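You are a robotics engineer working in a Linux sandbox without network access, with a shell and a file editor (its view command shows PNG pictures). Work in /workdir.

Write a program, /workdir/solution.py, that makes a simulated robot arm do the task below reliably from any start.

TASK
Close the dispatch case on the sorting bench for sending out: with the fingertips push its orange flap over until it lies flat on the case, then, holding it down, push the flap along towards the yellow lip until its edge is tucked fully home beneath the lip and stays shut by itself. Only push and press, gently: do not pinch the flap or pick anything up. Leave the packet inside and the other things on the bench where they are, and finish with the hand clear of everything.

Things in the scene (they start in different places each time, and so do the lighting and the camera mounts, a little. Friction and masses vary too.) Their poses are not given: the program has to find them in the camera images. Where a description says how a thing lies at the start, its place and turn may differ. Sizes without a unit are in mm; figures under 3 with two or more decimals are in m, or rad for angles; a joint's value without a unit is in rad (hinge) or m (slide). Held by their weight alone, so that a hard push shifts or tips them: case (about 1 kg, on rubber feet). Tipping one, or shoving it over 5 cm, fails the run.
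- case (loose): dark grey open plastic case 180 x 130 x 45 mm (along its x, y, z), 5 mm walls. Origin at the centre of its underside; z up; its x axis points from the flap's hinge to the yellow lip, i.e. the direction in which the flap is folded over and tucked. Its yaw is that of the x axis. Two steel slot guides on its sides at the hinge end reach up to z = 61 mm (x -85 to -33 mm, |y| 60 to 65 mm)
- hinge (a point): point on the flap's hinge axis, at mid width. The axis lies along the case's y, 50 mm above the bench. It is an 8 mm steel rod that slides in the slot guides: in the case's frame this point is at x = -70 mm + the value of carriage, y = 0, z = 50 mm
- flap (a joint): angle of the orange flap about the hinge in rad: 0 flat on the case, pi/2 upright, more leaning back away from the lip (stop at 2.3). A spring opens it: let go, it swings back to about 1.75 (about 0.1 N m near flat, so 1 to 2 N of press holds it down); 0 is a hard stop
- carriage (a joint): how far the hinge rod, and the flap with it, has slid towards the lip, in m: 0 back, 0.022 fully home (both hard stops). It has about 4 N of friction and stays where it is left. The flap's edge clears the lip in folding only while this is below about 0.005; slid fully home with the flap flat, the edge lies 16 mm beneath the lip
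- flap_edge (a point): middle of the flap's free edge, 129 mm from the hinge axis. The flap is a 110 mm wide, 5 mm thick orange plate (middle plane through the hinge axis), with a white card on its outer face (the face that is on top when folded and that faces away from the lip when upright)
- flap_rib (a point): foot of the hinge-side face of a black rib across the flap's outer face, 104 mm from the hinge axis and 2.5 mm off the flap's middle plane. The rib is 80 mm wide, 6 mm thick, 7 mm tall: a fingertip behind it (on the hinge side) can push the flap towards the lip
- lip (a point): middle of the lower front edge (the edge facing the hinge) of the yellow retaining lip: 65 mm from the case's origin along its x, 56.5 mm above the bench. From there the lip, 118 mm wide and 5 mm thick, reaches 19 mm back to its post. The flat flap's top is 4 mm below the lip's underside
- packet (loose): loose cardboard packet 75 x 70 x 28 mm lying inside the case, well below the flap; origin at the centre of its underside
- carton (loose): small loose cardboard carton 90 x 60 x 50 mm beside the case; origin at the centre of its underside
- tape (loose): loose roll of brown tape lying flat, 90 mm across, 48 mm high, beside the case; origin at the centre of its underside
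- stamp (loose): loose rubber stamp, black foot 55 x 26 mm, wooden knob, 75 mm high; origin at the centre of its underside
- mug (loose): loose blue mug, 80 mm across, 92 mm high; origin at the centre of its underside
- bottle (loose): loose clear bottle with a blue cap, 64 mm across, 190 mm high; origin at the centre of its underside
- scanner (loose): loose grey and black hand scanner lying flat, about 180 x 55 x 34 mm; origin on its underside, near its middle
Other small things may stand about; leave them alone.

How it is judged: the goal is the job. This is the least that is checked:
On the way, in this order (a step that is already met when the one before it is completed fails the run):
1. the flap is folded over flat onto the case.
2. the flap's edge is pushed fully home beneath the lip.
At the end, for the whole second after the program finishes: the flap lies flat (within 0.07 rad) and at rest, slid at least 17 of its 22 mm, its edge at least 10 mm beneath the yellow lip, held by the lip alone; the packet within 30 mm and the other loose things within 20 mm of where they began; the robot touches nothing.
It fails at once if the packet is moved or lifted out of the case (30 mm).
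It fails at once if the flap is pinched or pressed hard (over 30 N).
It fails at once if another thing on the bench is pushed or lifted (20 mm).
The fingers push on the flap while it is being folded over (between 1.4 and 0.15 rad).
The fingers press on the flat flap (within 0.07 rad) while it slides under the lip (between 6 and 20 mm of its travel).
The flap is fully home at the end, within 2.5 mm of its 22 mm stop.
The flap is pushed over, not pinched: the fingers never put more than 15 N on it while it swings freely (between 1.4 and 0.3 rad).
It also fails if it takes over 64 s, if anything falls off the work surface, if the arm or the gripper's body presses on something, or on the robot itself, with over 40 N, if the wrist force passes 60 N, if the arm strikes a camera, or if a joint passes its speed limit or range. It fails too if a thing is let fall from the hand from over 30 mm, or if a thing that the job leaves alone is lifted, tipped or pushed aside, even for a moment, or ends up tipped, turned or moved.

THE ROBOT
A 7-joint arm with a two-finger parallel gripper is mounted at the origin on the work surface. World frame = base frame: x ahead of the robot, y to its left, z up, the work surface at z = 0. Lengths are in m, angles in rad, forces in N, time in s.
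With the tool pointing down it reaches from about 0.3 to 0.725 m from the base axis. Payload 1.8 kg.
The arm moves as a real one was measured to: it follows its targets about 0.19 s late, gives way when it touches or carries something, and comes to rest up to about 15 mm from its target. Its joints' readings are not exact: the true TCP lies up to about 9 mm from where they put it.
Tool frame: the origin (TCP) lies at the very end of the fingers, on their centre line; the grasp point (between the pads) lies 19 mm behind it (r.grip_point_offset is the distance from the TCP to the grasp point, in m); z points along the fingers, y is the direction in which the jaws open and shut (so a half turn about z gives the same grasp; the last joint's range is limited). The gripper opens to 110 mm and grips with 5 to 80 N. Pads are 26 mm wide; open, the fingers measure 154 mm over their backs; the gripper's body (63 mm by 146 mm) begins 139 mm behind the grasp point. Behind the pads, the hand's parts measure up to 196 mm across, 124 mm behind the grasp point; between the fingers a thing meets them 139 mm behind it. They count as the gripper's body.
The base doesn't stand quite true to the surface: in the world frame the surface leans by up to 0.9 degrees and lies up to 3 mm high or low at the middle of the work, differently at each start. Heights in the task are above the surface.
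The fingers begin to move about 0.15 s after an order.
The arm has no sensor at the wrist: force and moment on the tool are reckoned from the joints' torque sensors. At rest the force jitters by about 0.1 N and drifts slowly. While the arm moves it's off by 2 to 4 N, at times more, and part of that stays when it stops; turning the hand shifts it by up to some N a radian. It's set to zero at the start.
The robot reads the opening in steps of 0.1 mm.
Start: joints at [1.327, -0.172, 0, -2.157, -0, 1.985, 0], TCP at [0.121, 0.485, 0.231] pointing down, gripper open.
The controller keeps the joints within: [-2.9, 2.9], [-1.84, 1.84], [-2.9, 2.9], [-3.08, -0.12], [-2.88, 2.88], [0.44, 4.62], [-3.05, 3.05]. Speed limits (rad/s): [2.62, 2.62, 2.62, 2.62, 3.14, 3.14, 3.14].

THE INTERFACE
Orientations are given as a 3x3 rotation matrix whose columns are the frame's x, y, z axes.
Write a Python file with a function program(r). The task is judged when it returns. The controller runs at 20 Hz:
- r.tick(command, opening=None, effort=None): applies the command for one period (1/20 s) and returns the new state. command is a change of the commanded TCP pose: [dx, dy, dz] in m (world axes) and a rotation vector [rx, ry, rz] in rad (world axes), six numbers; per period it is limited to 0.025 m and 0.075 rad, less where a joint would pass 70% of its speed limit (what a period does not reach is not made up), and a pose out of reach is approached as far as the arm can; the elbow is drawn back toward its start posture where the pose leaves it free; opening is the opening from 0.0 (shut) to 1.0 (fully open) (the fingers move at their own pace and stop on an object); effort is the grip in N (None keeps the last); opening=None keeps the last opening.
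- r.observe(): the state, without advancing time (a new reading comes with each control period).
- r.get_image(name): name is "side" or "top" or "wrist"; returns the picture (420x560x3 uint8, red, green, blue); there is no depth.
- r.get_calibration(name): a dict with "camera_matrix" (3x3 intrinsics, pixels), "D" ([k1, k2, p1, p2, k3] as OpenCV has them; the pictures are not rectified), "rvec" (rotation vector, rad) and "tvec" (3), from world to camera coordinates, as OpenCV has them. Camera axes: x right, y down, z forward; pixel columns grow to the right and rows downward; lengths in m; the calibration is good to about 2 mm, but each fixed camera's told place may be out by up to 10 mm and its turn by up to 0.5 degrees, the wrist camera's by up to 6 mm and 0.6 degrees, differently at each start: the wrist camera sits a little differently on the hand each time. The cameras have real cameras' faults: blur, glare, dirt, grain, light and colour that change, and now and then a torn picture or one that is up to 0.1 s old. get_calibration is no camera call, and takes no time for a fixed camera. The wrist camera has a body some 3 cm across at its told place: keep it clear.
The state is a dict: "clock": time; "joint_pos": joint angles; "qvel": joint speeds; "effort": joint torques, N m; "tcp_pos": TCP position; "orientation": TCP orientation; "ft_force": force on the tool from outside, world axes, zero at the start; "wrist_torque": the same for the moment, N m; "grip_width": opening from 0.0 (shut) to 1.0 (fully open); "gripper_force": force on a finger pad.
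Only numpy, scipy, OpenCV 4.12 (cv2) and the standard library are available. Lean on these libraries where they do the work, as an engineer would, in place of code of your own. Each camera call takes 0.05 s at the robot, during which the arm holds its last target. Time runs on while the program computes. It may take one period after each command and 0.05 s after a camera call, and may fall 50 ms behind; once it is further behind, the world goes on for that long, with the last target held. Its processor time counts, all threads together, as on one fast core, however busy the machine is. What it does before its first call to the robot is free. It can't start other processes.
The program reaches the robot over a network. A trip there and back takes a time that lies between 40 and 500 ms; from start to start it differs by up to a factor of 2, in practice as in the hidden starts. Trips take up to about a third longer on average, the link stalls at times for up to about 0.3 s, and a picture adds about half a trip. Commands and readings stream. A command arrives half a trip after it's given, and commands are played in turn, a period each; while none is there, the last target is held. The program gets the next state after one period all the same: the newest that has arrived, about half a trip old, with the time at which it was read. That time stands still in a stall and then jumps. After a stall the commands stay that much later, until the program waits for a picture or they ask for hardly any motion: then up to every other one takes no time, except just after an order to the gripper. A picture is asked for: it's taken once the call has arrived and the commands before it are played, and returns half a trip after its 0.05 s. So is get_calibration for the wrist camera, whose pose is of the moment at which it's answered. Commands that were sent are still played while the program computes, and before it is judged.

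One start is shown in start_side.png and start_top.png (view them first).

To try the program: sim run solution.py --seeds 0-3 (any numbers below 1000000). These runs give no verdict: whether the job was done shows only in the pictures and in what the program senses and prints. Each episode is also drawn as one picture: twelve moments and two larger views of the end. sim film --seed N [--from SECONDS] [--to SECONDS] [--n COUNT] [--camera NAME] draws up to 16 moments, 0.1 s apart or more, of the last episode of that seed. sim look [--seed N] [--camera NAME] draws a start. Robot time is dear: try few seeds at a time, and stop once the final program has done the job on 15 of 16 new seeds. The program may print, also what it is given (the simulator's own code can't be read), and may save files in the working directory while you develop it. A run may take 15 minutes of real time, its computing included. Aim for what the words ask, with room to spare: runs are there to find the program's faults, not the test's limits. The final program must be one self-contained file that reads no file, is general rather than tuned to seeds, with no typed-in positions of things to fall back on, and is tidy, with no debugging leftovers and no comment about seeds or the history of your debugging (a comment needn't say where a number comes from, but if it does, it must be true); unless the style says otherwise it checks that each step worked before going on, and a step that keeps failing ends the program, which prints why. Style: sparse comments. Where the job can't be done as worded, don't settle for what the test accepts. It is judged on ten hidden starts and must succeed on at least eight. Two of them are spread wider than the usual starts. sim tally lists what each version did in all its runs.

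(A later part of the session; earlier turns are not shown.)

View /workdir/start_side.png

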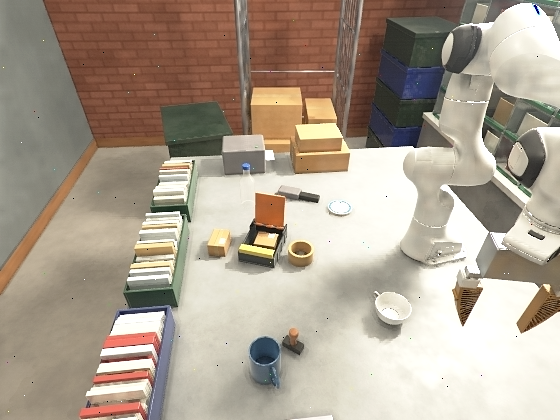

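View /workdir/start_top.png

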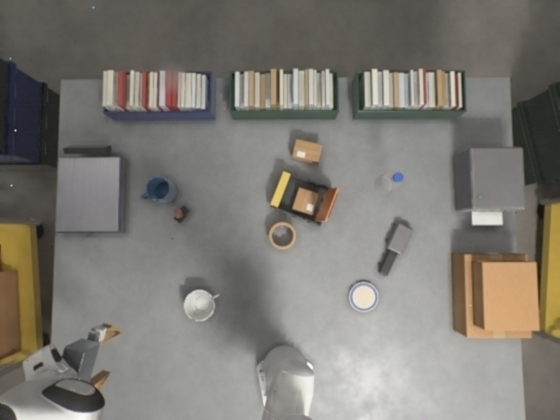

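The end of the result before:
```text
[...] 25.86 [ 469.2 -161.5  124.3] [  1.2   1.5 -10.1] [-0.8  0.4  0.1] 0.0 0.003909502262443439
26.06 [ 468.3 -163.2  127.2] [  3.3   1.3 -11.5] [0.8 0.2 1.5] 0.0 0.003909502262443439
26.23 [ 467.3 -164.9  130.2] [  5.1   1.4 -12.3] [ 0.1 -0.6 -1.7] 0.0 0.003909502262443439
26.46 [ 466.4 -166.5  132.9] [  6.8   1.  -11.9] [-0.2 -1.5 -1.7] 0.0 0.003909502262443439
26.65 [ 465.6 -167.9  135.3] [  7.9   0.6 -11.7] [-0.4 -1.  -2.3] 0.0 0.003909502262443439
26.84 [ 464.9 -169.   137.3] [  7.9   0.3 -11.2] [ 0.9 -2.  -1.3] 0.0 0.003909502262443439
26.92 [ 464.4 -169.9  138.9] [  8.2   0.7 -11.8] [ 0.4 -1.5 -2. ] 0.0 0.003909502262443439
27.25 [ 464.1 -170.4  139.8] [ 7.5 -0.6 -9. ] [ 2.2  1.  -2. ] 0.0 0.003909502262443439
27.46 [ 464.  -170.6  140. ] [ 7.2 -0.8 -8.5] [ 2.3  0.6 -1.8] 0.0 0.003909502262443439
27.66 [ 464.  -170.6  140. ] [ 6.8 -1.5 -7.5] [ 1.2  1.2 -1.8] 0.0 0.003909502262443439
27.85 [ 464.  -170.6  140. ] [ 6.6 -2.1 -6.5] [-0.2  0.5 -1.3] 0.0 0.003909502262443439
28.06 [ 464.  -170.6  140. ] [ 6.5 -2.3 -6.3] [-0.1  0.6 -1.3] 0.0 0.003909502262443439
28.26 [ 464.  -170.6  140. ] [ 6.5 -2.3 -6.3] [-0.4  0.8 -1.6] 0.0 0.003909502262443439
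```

```bash
cd /workdir; cat > solution.py <<'E'
"""Fold the dispatch case's flap over and slide it home beneath the lip."""
from collections import deque

import cv2
import numpy as np
from scipy.ndimage import gaussian_filter1d
from scipy.spatial.transform import Rotation

# Case frame, m.
HINGE = np.array([-0.070, 0.0, 0.050])
FLAP_LENGTH, FLAP_WIDTH, FLAP_TOP = 0.129, 0.110, 0.0525
RIB_X, RIB_TOP = 0.034, 0.0595
LIP_X, LIP_DEPTH, LIP_WIDTH, LIP_TOP = 0.065, 0.025, 0.118, 0.0615
TRAVEL = 0.022

DT = 0.05
LAG_TICKS = 9
UP = np.array([0.0, 0.0, 1.0])
TIP_AHEAD = 0.008       # fingertips' leading edge, ahead of the TCP
PUSH_RADIUS = 0.084     # from the hinge to where the fingertips meet the flap
PRESS = 4.5             # N
MAX_PUSH = 13.0         # N
MAX_FORCE = 22.0        # N
HOME_TOLERANCE = 0.0015


class Failure(Exception):
    pass


class Case:
    def __init__(self, origin, yaw):
        self.origin, self.yaw = np.array(origin, float), yaw
        self.rot = Rotation.from_euler("z", yaw)
        self.x, self.y, _ = self.rot.as_matrix().T

    def world(self, points):
        return self.origin + self.rot.apply(points)

    def local(self, points):
        return self.rot.inv().apply(points - self.origin)

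    def hand(self, lean=0.0):
        """Fingers down, camera on the lip's side, wrist leaning back by `lean`."""
        return self.rot * Rotation.from_euler("xy", [np.pi, -lean])


def camera_position(cal):
    return -Rotation.from_rotvec(cal["rvec"]).inv().apply(cal["tvec"])


def rectify(img, cal, corner, du, dv, size):
    """Resample a picture so that pixel (u, v) shows the point corner + u du + v dv."""
    rot = Rotation.from_rotvec(cal["rvec"]).as_matrix()
    plane = np.c_[rot @ du, rot @ dv, rot @ corner + cal["tvec"]]
    maps = cv2.initUndistortRectifyMap(cal["camera_matrix"], cal["D"], np.linalg.inv(plane),
                                       np.eye(3), size, cv2.CV_32FC1)
    return cv2.remap(img, *maps, cv2.INTER_LINEAR, borderMode=cv2.BORDER_REPLICATE)


def balance(img):
    """Scale the colours so that the grey bench is about (1, 1, 1)."""
    return np.float32(img / np.median(img[20:320:4, 100:460:4], axis=(0, 1)).clip(1))


def yellowness(img):
    return (img @ np.float32([-0.7, 1.7, -1.0])).clip(0)


def orangeness(img):
    return (img @ np.float32([1.0, -1.7, 0.7])).clip(0)


def find_case(img, cal):
    """Rough pose from above: a dark box with a yellow bar across one end."""
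    step, half = 0.004, 30
    corner = np.array([0.18, -0.48, LIP_TOP])
    view = rectify(img, cal, corner, [step, 0, 0], [0, step, 0], (165, 240))
    yellow, light = yellowness(view), view[..., 2].clip(0, 1)
    gx, gy = np.meshgrid(*[np.arange(-half, half + 1) * step] * 2)
    best, case = 0.2, None
    for yaw in np.radians(np.arange(-90, 270, 5)):
        x, y = gx * np.cos(yaw) + gy * np.sin(yaw), abs(gy * np.cos(yaw) - gx * np.sin(yaw))
        off_lip = abs(x - LIP_X - LIP_DEPTH / 2)
        lip = (off_lip < LIP_DEPTH / 2) & (y < LIP_WIDTH / 2)
        bench = (abs(x) > 0.09) | (y > 0.065)
        lip, bench = (cv2.GaussianBlur(np.float32(m), (0, 0), 0.8) for m in (lip, bench))
        near_lip = np.float32((off_lip < 0.03) & (y < 0.08))
        score = cv2.matchTemplate(yellow, lip, cv2.TM_CCOEFF_NORMED, mask=near_lip)
        score = np.where((score > 0) & (score <= 1), score, 0)
        score *= cv2.matchTemplate(light, bench, cv2.TM_CCOEFF_NORMED)
        _, peak, _, at = cv2.minMaxLoc(score)
        if peak > best:
            best, case = peak, Case([*(corner[:2] + (np.array(at) + half) * step), 0], yaw)
    if case is None:
        raise Failure("the case is not to be seen")
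    return case


def case_view(img, cal, case, height):
    """The lip's end of the case seen square on, with the x of the columns and y of the rows."""
    step = 0.0005
    xs, ys = np.arange(0.0, 0.135, step), np.arange(-0.1, 0.1, step)
    corner = case.world([xs[0], ys[0], height])
    return rectify(img, cal, corner, case.x * step, case.y * step, (len(xs), len(ys))), xs, ys


def steepest_rise(coords, profile, low, high):
    slope = gaussian_filter1d(profile, 2, order=1)
    i = np.argmax(np.where((coords > low) & (coords < high), slope, -np.inf)[2:-2]) + 2
    weights = (slope[i - 2:i + 3] - slope[i - 2:i + 3].min()) + 1e-9
    return np.average(coords[i - 2:i + 3], weights=weights)


def refine_case(img, cal, case):
    """Pose from the lip's outline in a wrist picture; its apparent width gives the range."""
    view, xs, ys = case_view(img, cal, case, LIP_TOP)
    yellow = cv2.GaussianBlur(yellowness(view), (0, 0), 2)
    mask = np.uint8(yellow > 0.5 * np.percentile(yellow, 95))
    outlines = cv2.findContours(mask, cv2.RETR_EXTERNAL, cv2.CHAIN_APPROX_NONE)[0]
    m = max(map(cv2.moments, outlines), key=lambda m: m["m00"], default={"m00": 0})
    if not 0.6 < m["m00"] * (xs[1] - xs[0]) ** 2 / (LIP_DEPTH * LIP_WIDTH) < 1.6:
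        raise Failure("the lip is not to be seen")
    middle = np.array([LIP_X + LIP_DEPTH / 2, 0, LIP_TOP])
    centre = np.array([xs[0], ys[0]]) + np.array([m["m10"], m["m01"]]) / m["m00"] * (xs[1] - xs[0])
    seen = case.world([*centre, LIP_TOP])
    case = Case(case.origin, case.yaw - 0.5 * np.arctan2(2 * m["mu11"], m["mu02"] - m["mu20"]))
    case.origin += seen - case.world(middle)

    view, xs, ys = case_view(img, cal, case, LIP_TOP)
    across = yellowness(view)[:, abs(xs - middle[0]) < 0.008].mean(1)
    right, left = steepest_rise(ys, across, -0.075, -0.045), steepest_rise(ys, -across, 0.045, 0.075)
    scale = LIP_WIDTH / (left - right)
    if abs(scale - 1) > 0.08:
        raise Failure("the lip does not look its size")
    eye = camera_position(cal)
    seen = case.world(middle + [0, (left + right) / 2, 0])
    case.origin += eye + scale * (seen - eye) - case.world(middle)
    return case


def flap_point(angle, radius, off=0.0, y=0.0):
    """Case-frame point of the flap, `off` out from its middle plane on the outer side."""
    c, s = np.cos(angle), np.sin(angle)
    return HINGE + [radius * c - off * s, y, radius * s + off * c]


def survey(img, cal, case):
    """The case's pose and the angle at which the open flap best covers the orange pixels."""
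    case = refine_case(img, cal, case)
    orange = orangeness(cv2.GaussianBlur(img, (0, 0), 1))
    angles, covered = np.arange(1.3, 2.31, 0.025), []
    for angle in angles:
        corners = case.world([flap_point(angle, radius, off, y) for radius in (0, FLAP_LENGTH)
                              for off in (-0.0025, 0.0025) for y in (-FLAP_WIDTH / 2, FLAP_WIDTH / 2)])
        pixels = cv2.projectPoints(corners, cal["rvec"], cal["tvec"], cal["camera_matrix"], cal["D"])[0]
        mask = np.zeros(orange.shape, np.uint8)
        cv2.fillConvexPoly(mask, cv2.convexHull(np.int32(pixels.round())), 1)
        covered.append(orange[mask > 0])
    level = max(np.percentile(c, 75) for c in covered)
    if level < 0.05:
        raise Failure("the open flap is not to be seen")
    return case, angles[np.argmax([np.sum(c - 0.4 * level) for c in covered])]


def measure_slide(img, cal, case, rise=0.0):
    """The carriage's travel, from the gap between rib and lip; the rib stands `rise` above flat."""
    case = refine_case(img, cal, case)

    def red_profile(height):
        view, xs, ys = case_view(img, cal, case, height)
        return xs, view[(abs(ys) > 0.018) & (abs(ys) < 0.036), :, 0].mean(0)

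    lip = steepest_rise(*red_profile(LIP_TOP), LIP_X - 0.003, LIP_X + 0.003)
    xs, red = red_profile(RIB_TOP + rise)
    level = np.median(red[(xs > RIB_X - 0.008) & (xs < RIB_X - 0.003)])
    span = (xs > RIB_X - 0.003) & (xs < LIP_X - 0.002)
    darkest = red[span].min()
    if darkest > 0.8 * level:
        raise Failure("the flap's rib is not to be seen")
    first = xs[span & (red < 0.4 * level + 0.6 * darkest)][0]
    rib = steepest_rise(xs, -red, first - 0.003, first + 0.002)
    return (rib - RIB_X) - (lip - LIP_X)


class Arm:
    """Follows a reference pose with the fingers shut, trimming out the arm's standing error."""

    def __init__(self, r):
        self.r = r
        self.state = r.observe()
        self.target = np.array(self.state["tcp_pos"])
        self.rot = Rotation.from_matrix(self.state["orientation"])
        self.targets = deque([self.target], LAG_TICKS)
        self.forces = deque([np.zeros(3)], 30)
        self.force_zero = np.zeros(3)

    @property
    def position(self):
        return np.array(self.state["tcp_pos"])

    @property
    def force(self):
        return np.mean(list(self.forces)[-4:], axis=0) - self.force_zero

    def tare(self):
        self.force_zero = np.mean(self.forces, axis=0)

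    def step(self, target, rot=None, trim=False):
        rot = self.rot if rot is None else rot
        shift = target - self.target
        if trim:
            shift += 0.05 * np.clip(self.targets[0] - self.position, -0.006, 0.006)
        self.state = self.r.tick(np.r_[shift, (rot * self.rot.inv()).as_rotvec()], opening=0.0, effort=20)
        self.target, self.rot = target, rot
        self.targets.append(target)
        self.forces.append(np.array(self.state["ft_force"]))

    def hold(self, seconds, trim=False):
        for _ in range(round(seconds / DT)):
            self.step(self.target, trim=trim)

    def follow(self, path, seconds, trim=False, limit=np.inf):
        """Run along path(0..1) -> (position, rotation), easing in and out."""
        for t in np.linspace(0, 1, int(seconds / DT) + 2)[1:]:
            self.step(*path(t * t * (3 - 2 * t)), trim=trim)
            if np.linalg.norm(self.force) > limit:
                raise Failure("the hand met unexpected resistance")

    def move(self, goal, rot=None, speed=0.1, **options):
        start, start_rot = self.target, self.rot
        turn = np.zeros(3) if rot is None else (rot * start_rot.inv()).as_rotvec()
        seconds = max(np.linalg.norm(goal - start) / speed, np.linalg.norm(turn) / 0.6, 0.4)
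        self.follow(lambda u: (start + u * (goal - start), Rotation.from_rotvec(u * turn) * start_rot),
                    seconds, **options)

    def look(self, camera, measure, *args):
        for tries_left in (2, 1, 0):
            img = balance(self.r.get_image(camera))
            cal = {key: np.array(value, float) for key, value in self.r.get_calibration(camera).items()}
            try:
                return measure(img, cal, *args)
            except Failure:
                if not tries_left:
                    raise


def inspect_case(arm, case):
    spot = case.world([-0.105, 0, 0.26])
    spot[:2] *= min(1, 0.69 / np.linalg.norm(spot[:2]))
    arm.move(np.r_[arm.target[:2], spot[2]])
    arm.move(spot, case.hand(), speed=0.22)
    arm.hold(0.7)
    last, last_angle = arm.look("wrist", survey, case)
    for _ in range(4):
        case, angle = arm.look("wrist", survey, last)
        if np.linalg.norm(case.origin - last.origin) < 0.005 and abs(angle - last_angle) < 0.08:
            return Case((case.origin + last.origin) / 2, (case.yaw + last.yaw) / 2), max(angle, last_angle)
        last, last_angle = case, angle
    raise Failure("the wrist pictures disagree about where the case is")


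def fold(arm, case, open_angle):
    """Come down behind the flap and sweep the fingertips round the hinge until it is nearly flat."""
    def tip(angle):
        return case.world(flap_point(angle, PUSH_RADIUS, 0.0025) - [TIP_AHEAD, 0, 0])

    # Leaning back makes the tips lead, but costs reach.
    lean = np.interp(np.linalg.norm((tip(open_angle) - 0.15 * case.x)[:2]), [0.70, 0.78], [0.35, 0.0])
    shaft = -case.hand(lean).apply(UP)
    above = case.world(flap_point(open_angle, FLAP_LENGTH) - [0.04, 0, 0])
    behind = above - shaft * (above[2] - tip(open_angle)[2]) / shaft[2]
    arm.move(above + 0.04 * shaft, case.hand(lean), speed=0.07, trim=True)
    arm.tare()
    arm.move(behind, speed=0.05, trim=True, limit=9)
    arm.tare()
    arm.move(tip(open_angle), speed=0.04, trim=True, limit=9)

    def arc(u):
        angle = open_angle + u * (0.2 - open_angle)
        return tip(angle), case.hand(np.interp(angle, [0.5, 1.5], [0, lean]))

    arm.follow(arc, 5.0, trim=True, limit=10)
    arm.hold(0.4, trim=True)


def press(arm, case):
    """Lower the fingertips until the flap rests on its stop."""
    floor = case.origin[2] + FLAP_TOP
    while arm.force[2] < PRESS:
        if arm.position[2] < floor - 0.015 or arm.target[2] < floor - 0.035:
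            raise Failure("the flap is not under the fingertips")
        arm.step(arm.target - 0.008 * DT * UP)
    arm.hold(0.4)


def push(arm, case, distance):
    """Push along the case, keeping up the press. Returns False if the way is blocked."""
    ticks = int(abs(distance) / (0.010 * DT)) + 1
    free = True
    for i in range(ticks + LAG_TICKS):
        if np.linalg.norm(arm.force) > MAX_FORCE:
            raise Failure("the force on the flap grew too high")
        free = free and abs(arm.force @ case.x) < MAX_PUSH
        ahead = distance / ticks if free and i < ticks else 0.0
        arm.step(arm.target + ahead * case.x + 0.001 * DT * (arm.force[2] - PRESS) * UP)
    return free


def tuck(arm, case):
    slid = arm.look("wrist", measure_slide, case)
    for _ in range(8):
        free = push(arm, case, min(TRAVEL - slid, 0.018) + 0.003)
        was_home = slid > TRAVEL - HOME_TOLERANCE
        slid = arm.look("wrist", measure_slide, case)
        if slid > TRAVEL - HOME_TOLERANCE and (was_home or not free):
            return
        if not free:
            break
    raise Failure(f"the flap sticks after {slid * 1000:.0f} mm")


def release(arm, case):
    arm.move(arm.target + 0.03 * UP - 0.008 * case.x, speed=0.025)
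    arm.move(arm.target + 0.02 * UP)
    arm.hold(0.6)


def program(r):
    arm = Arm(r)
    try:
        case = arm.look("top", find_case)
        case, angle = inspect_case(arm, case)
        fold(arm, case, angle)
        press(arm, case)
        tuck(arm, case)
        release(arm, case)
        arm.look("wrist", measure_slide, case, 0.0035)
    except Failure as why:
        print(f"Stopped: {why}")
    arm.move(np.r_[arm.target[:2], 0.22])
    arm.hold(0.5)
E
cat > wrap.py <<'E'

import pickle as _pk, time as _t
np.set_printoptions(precision=1,suppress=True,linewidth=200)
_prog=program
class _R:
    def __init__(s,r): s.r=r;s.log=[];s.cmd=np.array(r.observe()['tcp_pos']);s.ph='';s.shots=[];s.case=None
    def tick(s,c,**k):
        st=s.r.tick(c,**k);s.cmd=s.cmd+c[:3];s.log.append((s.ph,s.cmd,st));return st
    def observe(s): return s.r.observe()
    def get_image(s,n): s.im=s.r.get_image(n);return s.im
    def get_calibration(s,n): return s.r.get_calibration(n)
def program(r):
    R=_R(r);G=globals();old=dict(G)
    def fmt(v):
        if isinstance(v,Case): return f'{v.origin*1e3} {np.degrees(v.yaw):.1f}'
        if isinstance(v,tuple): return fmt(v[0])+f' ang {v[1]:.2f}'
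        if isinstance(v,float): return f'{v*1e3:.1f}'
        return str(v)
    def w(n):
        f=G[n]
        def g(*a,**k):
            vis=n in('find_case','survey','measure_slide')
            if not vis: R.ph=n
            if n=='fold': R.case=a[1]
            try: v=f(*a,**k);return v
            except Failure as e: v=e;raise
            finally:
                if vis: R.shots.append((n,R.im,a[1],(a[2].origin.copy(),a[2].yaw) if len(a)>2 else None,a[3:]))
                s=r.observe();x=''
                if R.case and not vis: x=f"p {R.case.local(s['tcp_pos'])*1e3} F {R.case.rot.inv().apply(a[0].force)}"
                if n=='measure_slide' and not isinstance(v,Failure): x=f'case at {R.case.local(refine_case(*a[:3]).origin)*1e3}'
                print(f"{s['clock']:.1f} {n} {fmt(v)} {x}")
        G[n]=g
    for n in 'find_case survey measure_slide fold press push release'.split(): w(n)
    try: _prog(R)
    finally:
        G.update(old)
        fn=f'd/r{_t.time_ns()%10**6}_{int(R.shots[0][1].sum())%10**5}.pk';print(fn)
        _pk.dump((R.log,R.shots,R.case and (R.case.origin,R.case.yaw)),open(fn,'wb'))
E
cat > show.py <<'E'
import sys,pickle,glob,os
from solution import *
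np.set_printoptions(precision=1,suppress=True,linewidth=200)
fn=sys.argv[1] if len(sys.argv)>1 else max(glob.glob('d/r*.pk'),key=os.path.getmtime)
log,shots,c=pickle.load(open(fn,'rb'));c=Case(*c)
for ph,cmd,s in log[::5]:
    if ph: print(ph,round(s['clock'],1),c.local(cmd)*1e3,c.local(s['tcp_pos'])*1e3,c.rot.inv().apply(s['ft_force']))
I=[s[1] for s in shots[2:]][:9];I+=[I[0]*0]*(9-len(I))
cv2.imwrite('m.png',np.vstack([np.hstack(I[k*3:k*3+3]) for k in range(3)])[...,::-1])
E
cat solution.py wrap.py > dev.py; sim run dev.py --seeds 0; python3 show.py
```

View /workdir/m.png

```text
seed 0: ran (33.65 s, 0.42 s of it while the program computed)
  peaks (forces smoothed over 0.04 s; joint_speed as a share of its limit): {'wrist_N': 11.03, 'joint_speed': 0.27}
  printed:
    0.7 find_case [544. -32.   0.] 60.0 
    5.6 survey [541.7 -39.7  11.4] 62.4 ang 1.75 
    6.2 survey [542.4 -39.2  11.9] 62.5 ang 1.75 
    14.9 fold None p [ 5.6 -0.4 68.6] F [-0.5  0.9 -1.6]
    19.9 press None p [ 7.2 -3.6 46.3] F [-0.4  2.9  7.5]
    20.4 measure_slide 2.4 case at [ 4.  -2.2 -1.9]
    23.0 push True p [14.9 -3.2 46.8] F [-2.9  1.1  4.3]
    23.5 measure_slide 10.6 case at [ 4.7 -2.3 -1.7]
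    25.4 push True p [28.3 -3.6 46.8] F [-5.3  2.4  4.4]
    25.9 measure_slide 22.5 case at [ 5.  -2.5 -1.4]
    26.7 push True p [31.9 -4.5 46.9] F [-6.5  2.2  4.4]
    27.4 measure_slide 22.1 case at [ 5.1 -2.4 -1.3]
    29.7 release None p [ 38.  -13.5  79. ] F [ 0.4  0.6 -3.9]
    30.4 measure_slide 22.4 case at [ 4.8 -2.4  0.2]
    d/r322040_53465.pk
seed 0 drawn, picture: /workdir/pics/film_3_0.png
1 run
fold 6.3 [-100.5    5.   246. ] [-101.6   11.   247.5] [-0.4 -0.8 -1.6]
fold 6.6 [-116.4    1.8  234.6] [-101.2   10.8  247.5] [ 0.1  0.1 -1.6]
fold 6.8 [-135.3   -1.4  221.1] [-106.8    4.4  244.9] [ 1.4  0.9 -0.4]
fold 7.0 [-144.5   -2.1  214. ] [-126.8    0.1  231.7] [ 0.1 -0.2  1.3]
fold 7.3 [-142.1   -1.8  209.1] [-148.     1.4  219. ] [-2.1 -1.7  0.1]
fold 7.5 [-136.7   -2.1  197.6] [-150.8    1.5  214.7] [ 1.3 -1.3  1.4]
fold 7.8 [-130.8   -2.4  181.8] [-142.     0.5  209.4] [ 1.1 -0.7  1.6]
fold 8.1 [-125.3   -2.5  164.2] [-135.5   -0.1  194.8] [ 0.4 -0.7  2.2]
fold 8.3 [-120.3   -2.4  147.9] [-130.2   -0.3  178.7] [-0.3 -0.   2.8]
fold 8.6 [-116.5   -2.3  135.3] [-124.4   -0.2  159.9] [ 0.6 -0.4  2.3]
fold 8.8 [-114.9   -2.3  129.4] [-119.9   -0.   145.5] [ 0.7 -1.   1.3]
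fold 9.1 [-108.7   -2.3  129.3] [-116.7    0.2  134.2] [-2.7  0.1  1.7]
fold 9.3 [-95.9  -2.4 129.5] [-115.5    0.2  131.1] [-0.8 -0.7  3.1]
fold 9.6 [-93.6  -2.4 129.8] [-105.2   -0.4  132. ] [-1.4  0.4  1.6]
fold 9.8 [-91.4  -2.3 130.2] [-95.9  -0.4 132. ] [-0.9 -1.6  2.4]
fold 10.1 [-87.8  -2.2 130.9] [-95.4  -0.4 132.1] [-2.  -1.2  2.8]
fold 10.3 [-82.5  -2.1 131.5] [-93.6  -0.3 132.2] [-1.9 -1.9  2.7]
fold 10.6 [-75.8  -2.  132. ] [-89.3  -0.2 132.5] [-0.6 -0.4  1.9]
fold 10.8 [-68.1  -2.  132. ] [-83.6  -0.  132.8] [-1.  -0.2  3.1]
fold 11.0 [-59.7  -2.  131.2] [-77.4   0.  133.2] [-1.  -0.8  0.8]
fold 11.3 [-51.   -2.  129.2] [-65.3  -0.  133.8] [-0.9  0.2  0. ]
fold 11.6 [-43.2  -2.  126. ] [-55.4   0.7 132.7] [ 0.3 -0.8  0.3]
fold 11.8 [-35.5  -2.3 121.6] [-49.    2.5 130.6] [-0.1 -1.6  0.4]
fold 12.1 [-27.6  -3.1 116.2] [-42.1   3.6 127.6] [-1.2 -0.6  0.4]
fold 12.3 [-20.2  -4.  109.7] [-34.    3.7 123.4] [1.  0.6 1.7]
fold 12.6 [-13.5  -4.9 102.6] [-26.6   3.5 117.8] [ 0.7 -0.7  1.5]
fold 12.8 [-7.8 -5.8 95.2] [-19.7   2.9 111.3] [ 1.  -1.1  1.2]
fold 13.1 [-3.1 -6.4 87.8] [-13.5   2.2 104.2] [ 1.  -1.3  2.3]
fold 13.3 [ 0.5 -6.9 81. ] [-8.1  1.3 96.7] [-2.   1.1  1.6]
fold 13.6 [ 2.9 -7.2 75.1] [-2.9  0.8 89.3] [-0.3  0.8  0.8]
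fold 13.8 [ 4.4 -7.3 70.4] [-0.2 -0.1 82.7] [ 0.2 -0.7  0.8]
fold 14.1 [ 5.2 -7.2 67. ] [ 2.2 -0.3 77.3] [0.7 1.5 1. ]
fold 14.3 [ 5.5 -7.1 65.1] [ 3.9 -0.4 73.2] [0.1 1.2 1.2]
fold 14.6 [ 5.2 -7.1 64.8] [ 5.1 -0.4 70.2] [-1.4  0.4  0.8]
fold 14.8 [ 4.8 -7.  64.9] [ 5.6 -0.4 68.7] [-0.1 -0.2  0.3]
press 15.1 [ 4.7 -6.9 63.3] [ 5.6 -0.4 68.5] [-0.3 -0.2  0.2]
press 15.3 [ 4.7 -6.9 61.3] [ 5.5 -0.5 68.5] [-0.8 -0.5  0.6]
press 15.6 [ 4.7 -6.9 59.3] [ 5.5 -0.9 67.4] [-1.3 -0.5  0.1]
press 15.8 [ 4.7 -6.9 57.3] [ 5.8 -1.2 65.3] [ 1.  -0.4 -0.1]
press 16.0 [ 4.7 -6.9 55.3] [ 5.9 -1.5 63.6] [1.3 0.3 0.7]
press 16.3 [ 4.7 -6.9 53.3] [ 6.1 -1.9 61.7] [0.5 1.3 1.5]
press 16.6 [ 4.7 -6.9 51.3] [ 6.3 -2.2 59.8] [1.8 0.2 0.7]
press 16.8 [ 4.7 -6.9 49.3] [ 6.4 -2.4 58.1] [ 1.4  0.7 -0.5]
press 17.1 [ 4.7 -6.9 47.3] [ 6.6 -2.6 56.3] [ 0.8 -0.3  1.6]
press 17.3 [ 4.7 -6.9 45.3] [ 6.7 -2.9 54.4] [ 0.1 -0.5  0.7]
press 17.6 [ 4.7 -6.9 43.3] [ 6.8 -3.1 52.3] [-2.  -0.1 -1.5]
press 17.8 [ 4.7 -6.9 41.3] [ 6.9 -3.2 50.5] [-0.   2.  -0.2]
press 18.1 [ 4.7 -6.9 39.3] [ 7.  -3.3 48.7] [ 1.3 -0.1  1.7]
press 18.3 [ 4.7 -6.9 37.3] [ 7.1 -3.4 47.3] [-0.3  0.7  2.5]
press 18.6 [ 4.7 -6.9 35.3] [ 7.1 -3.4 47.3] [-0.5  0.8  3.1]
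press 18.8 [ 4.7 -6.9 33.3] [ 7.1 -3.4 47.1] [-0.4  1.5  3.9]
press 19.1 [ 4.7 -6.9 31.3] [ 7.1 -3.5 46.9] [-0.9  0.7  5.2]
press 19.3 [ 4.7 -6.9 29.3] [ 7.1 -3.5 46.7] [-0.5  1.5  6.1]
press 19.6 [ 4.7 -6.9 28.1] [ 7.2 -3.5 46.5] [-0.3  1.5  7.7]
press 19.8 [ 4.7 -6.9 28.1] [ 7.2 -3.6 46.4] [0.1 2.1 9.3]
push 20.6 [ 6.7 -6.9 28.8] [ 7.2 -3.6 46.3] [-0.   1.9  9.4]
push 20.9 [ 9.2 -6.9 29.6] [ 7.2 -3.5 46.3] [-0.8  1.9  9.8]
push 21.1 [11.7 -6.9 30.4] [ 7.4 -3.5 46.3] [-1.8  2.   9.7]
push 21.4 [14.2 -6.9 31.3] [ 7.5 -3.4 46.3] [-2.3  2.1 10.4]
push 21.6 [16.7 -6.9 32.3] [ 7.6 -3.4 46.3] [-2.3  1.5  9.5]
push 21.9 [19.2 -6.9 33.1] [ 7.8 -3.3 46.4] [-2.8  1.4  9.1]
push 22.1 [21.7 -6.9 33.8] [ 9.  -3.2 46.6] [-3.3  1.1  7.4]
push 22.3 [24.2 -6.9 34.1] [10.2 -3.2 46.8] [-3.   0.3  5.9]
push 22.6 [25.7 -6.9 34.1] [12.  -3.2 46.8] [-3.3  0.3  6. ]
push 22.9 [25.7 -6.9 34. ] [13.9 -3.2 46.8] [-2.5  0.4  5.9]
push 23.6 [27.2 -6.9 33.9] [16.2 -3.3 46.8] [-4.9  0.1  6.5]
push 23.9 [29.7 -6.9 34. ] [16.4 -3.3 46.8] [-5.1 -0.   6. ]
push 24.1 [32.2 -6.9 33.9] [17.6 -3.3 46.9] [-4.7 -0.4  4.3]
push 24.4 [34.7 -6.9 33.5] [20.8 -3.3 46.9] [-5.1 -1.3  7.3]
push 24.6 [37.2 -6.9 33.6] [21.7 -3.4 46.9] [-4.9  0.8  7.6]
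push 24.9 [39.6 -6.9 34. ] [24.  -3.4 46.9] [-4.8  2.6  6.6]
push 25.1 [40.1 -6.9 34.1] [26.7 -3.4 46.9] [-4.2  0.7  6.2]
push 25.4 [40.1 -6.9 34.1] [28.3 -3.6 46.8] [-5.1  1.5  6.7]
push 26.2 [42.2 -6.9 34.3] [28.4 -3.6 46.9] [-5.5  1.6  7.5]
push 26.4 [42.6 -6.9 34.5] [29.  -3.7 46.9] [-6.5  1.3  7. ]
push 26.7 [42.6 -6.9 34.7] [31.9 -4.5 46.9] [-6.3  1.5  5.8]
release 27.7 [41.8 -6.9 37.8] [32.1 -4.6 46.9] [-6.3  1.   5.8]
release 27.9 [39.8 -6.9 45.2] [32.1 -4.6 47. ] [-6.3  1.8  5.6]
release 28.1 [37.5 -6.9 54.1] [32.9 -5.2 47.6] [-2.8  0.9  1.5]
release 28.4 [35.5 -6.9 61.6] [36.3 -6.5 49.6] [ 0.5 -1.  -0.1]
release 28.4 [34.6 -6.9 64.7] [36.5 -6.8 49.9] [ 0.2 -0.2  0. ]
release 28.9 [34.6 -6.9 76.3] [ 38.7 -12.7  54.7] [ 2.1  1.  -1. ]
release 29.1 [34.6 -6.9 84.7] [ 38.  -12.8  57. ] [-0.5 -0.7 -1.1]
release 29.4 [34.6 -6.9 84.7] [ 37.6 -12.5  62.9] [ 0.3 -1.  -3.2]
release 29.6 [34.6 -6.9 84.7] [ 37.9 -13.3  75.8] [ 0.1 -1.1 -2.6]
release 30.6 [34.6 -6.9 93.5] [ 37.9 -13.4  80.8] [ 1.9  0.2 -0.7]
release 30.9 [ 34.6  -6.9 122.5] [ 37.8 -13.1  80.9] [ 1.5 -0.3 -0.1]
release 31.1 [ 34.6  -6.9 159.2] [ 37.4 -12.5  95.1] [ 1.7 -2.5 -0.6]
release 31.4 [ 34.6  -6.9 190.8] [ 37.7 -13.2 127.1] [ 0.8 -0.1 -1.2]
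release 31.6 [ 34.6  -6.9 204.2] [ 37.5 -13.  169.8] [0.5 0.2 1.2]
release 31.8 [ 34.6  -6.9 204.2] [ 37.5 -13.  190.9] [ 0.3 -0.4  0.5]
release 32.1 [ 34.6  -6.9 204.2] [ 37.7 -13.5 201.2] [ 1.1 -0.9 -0.6]
```

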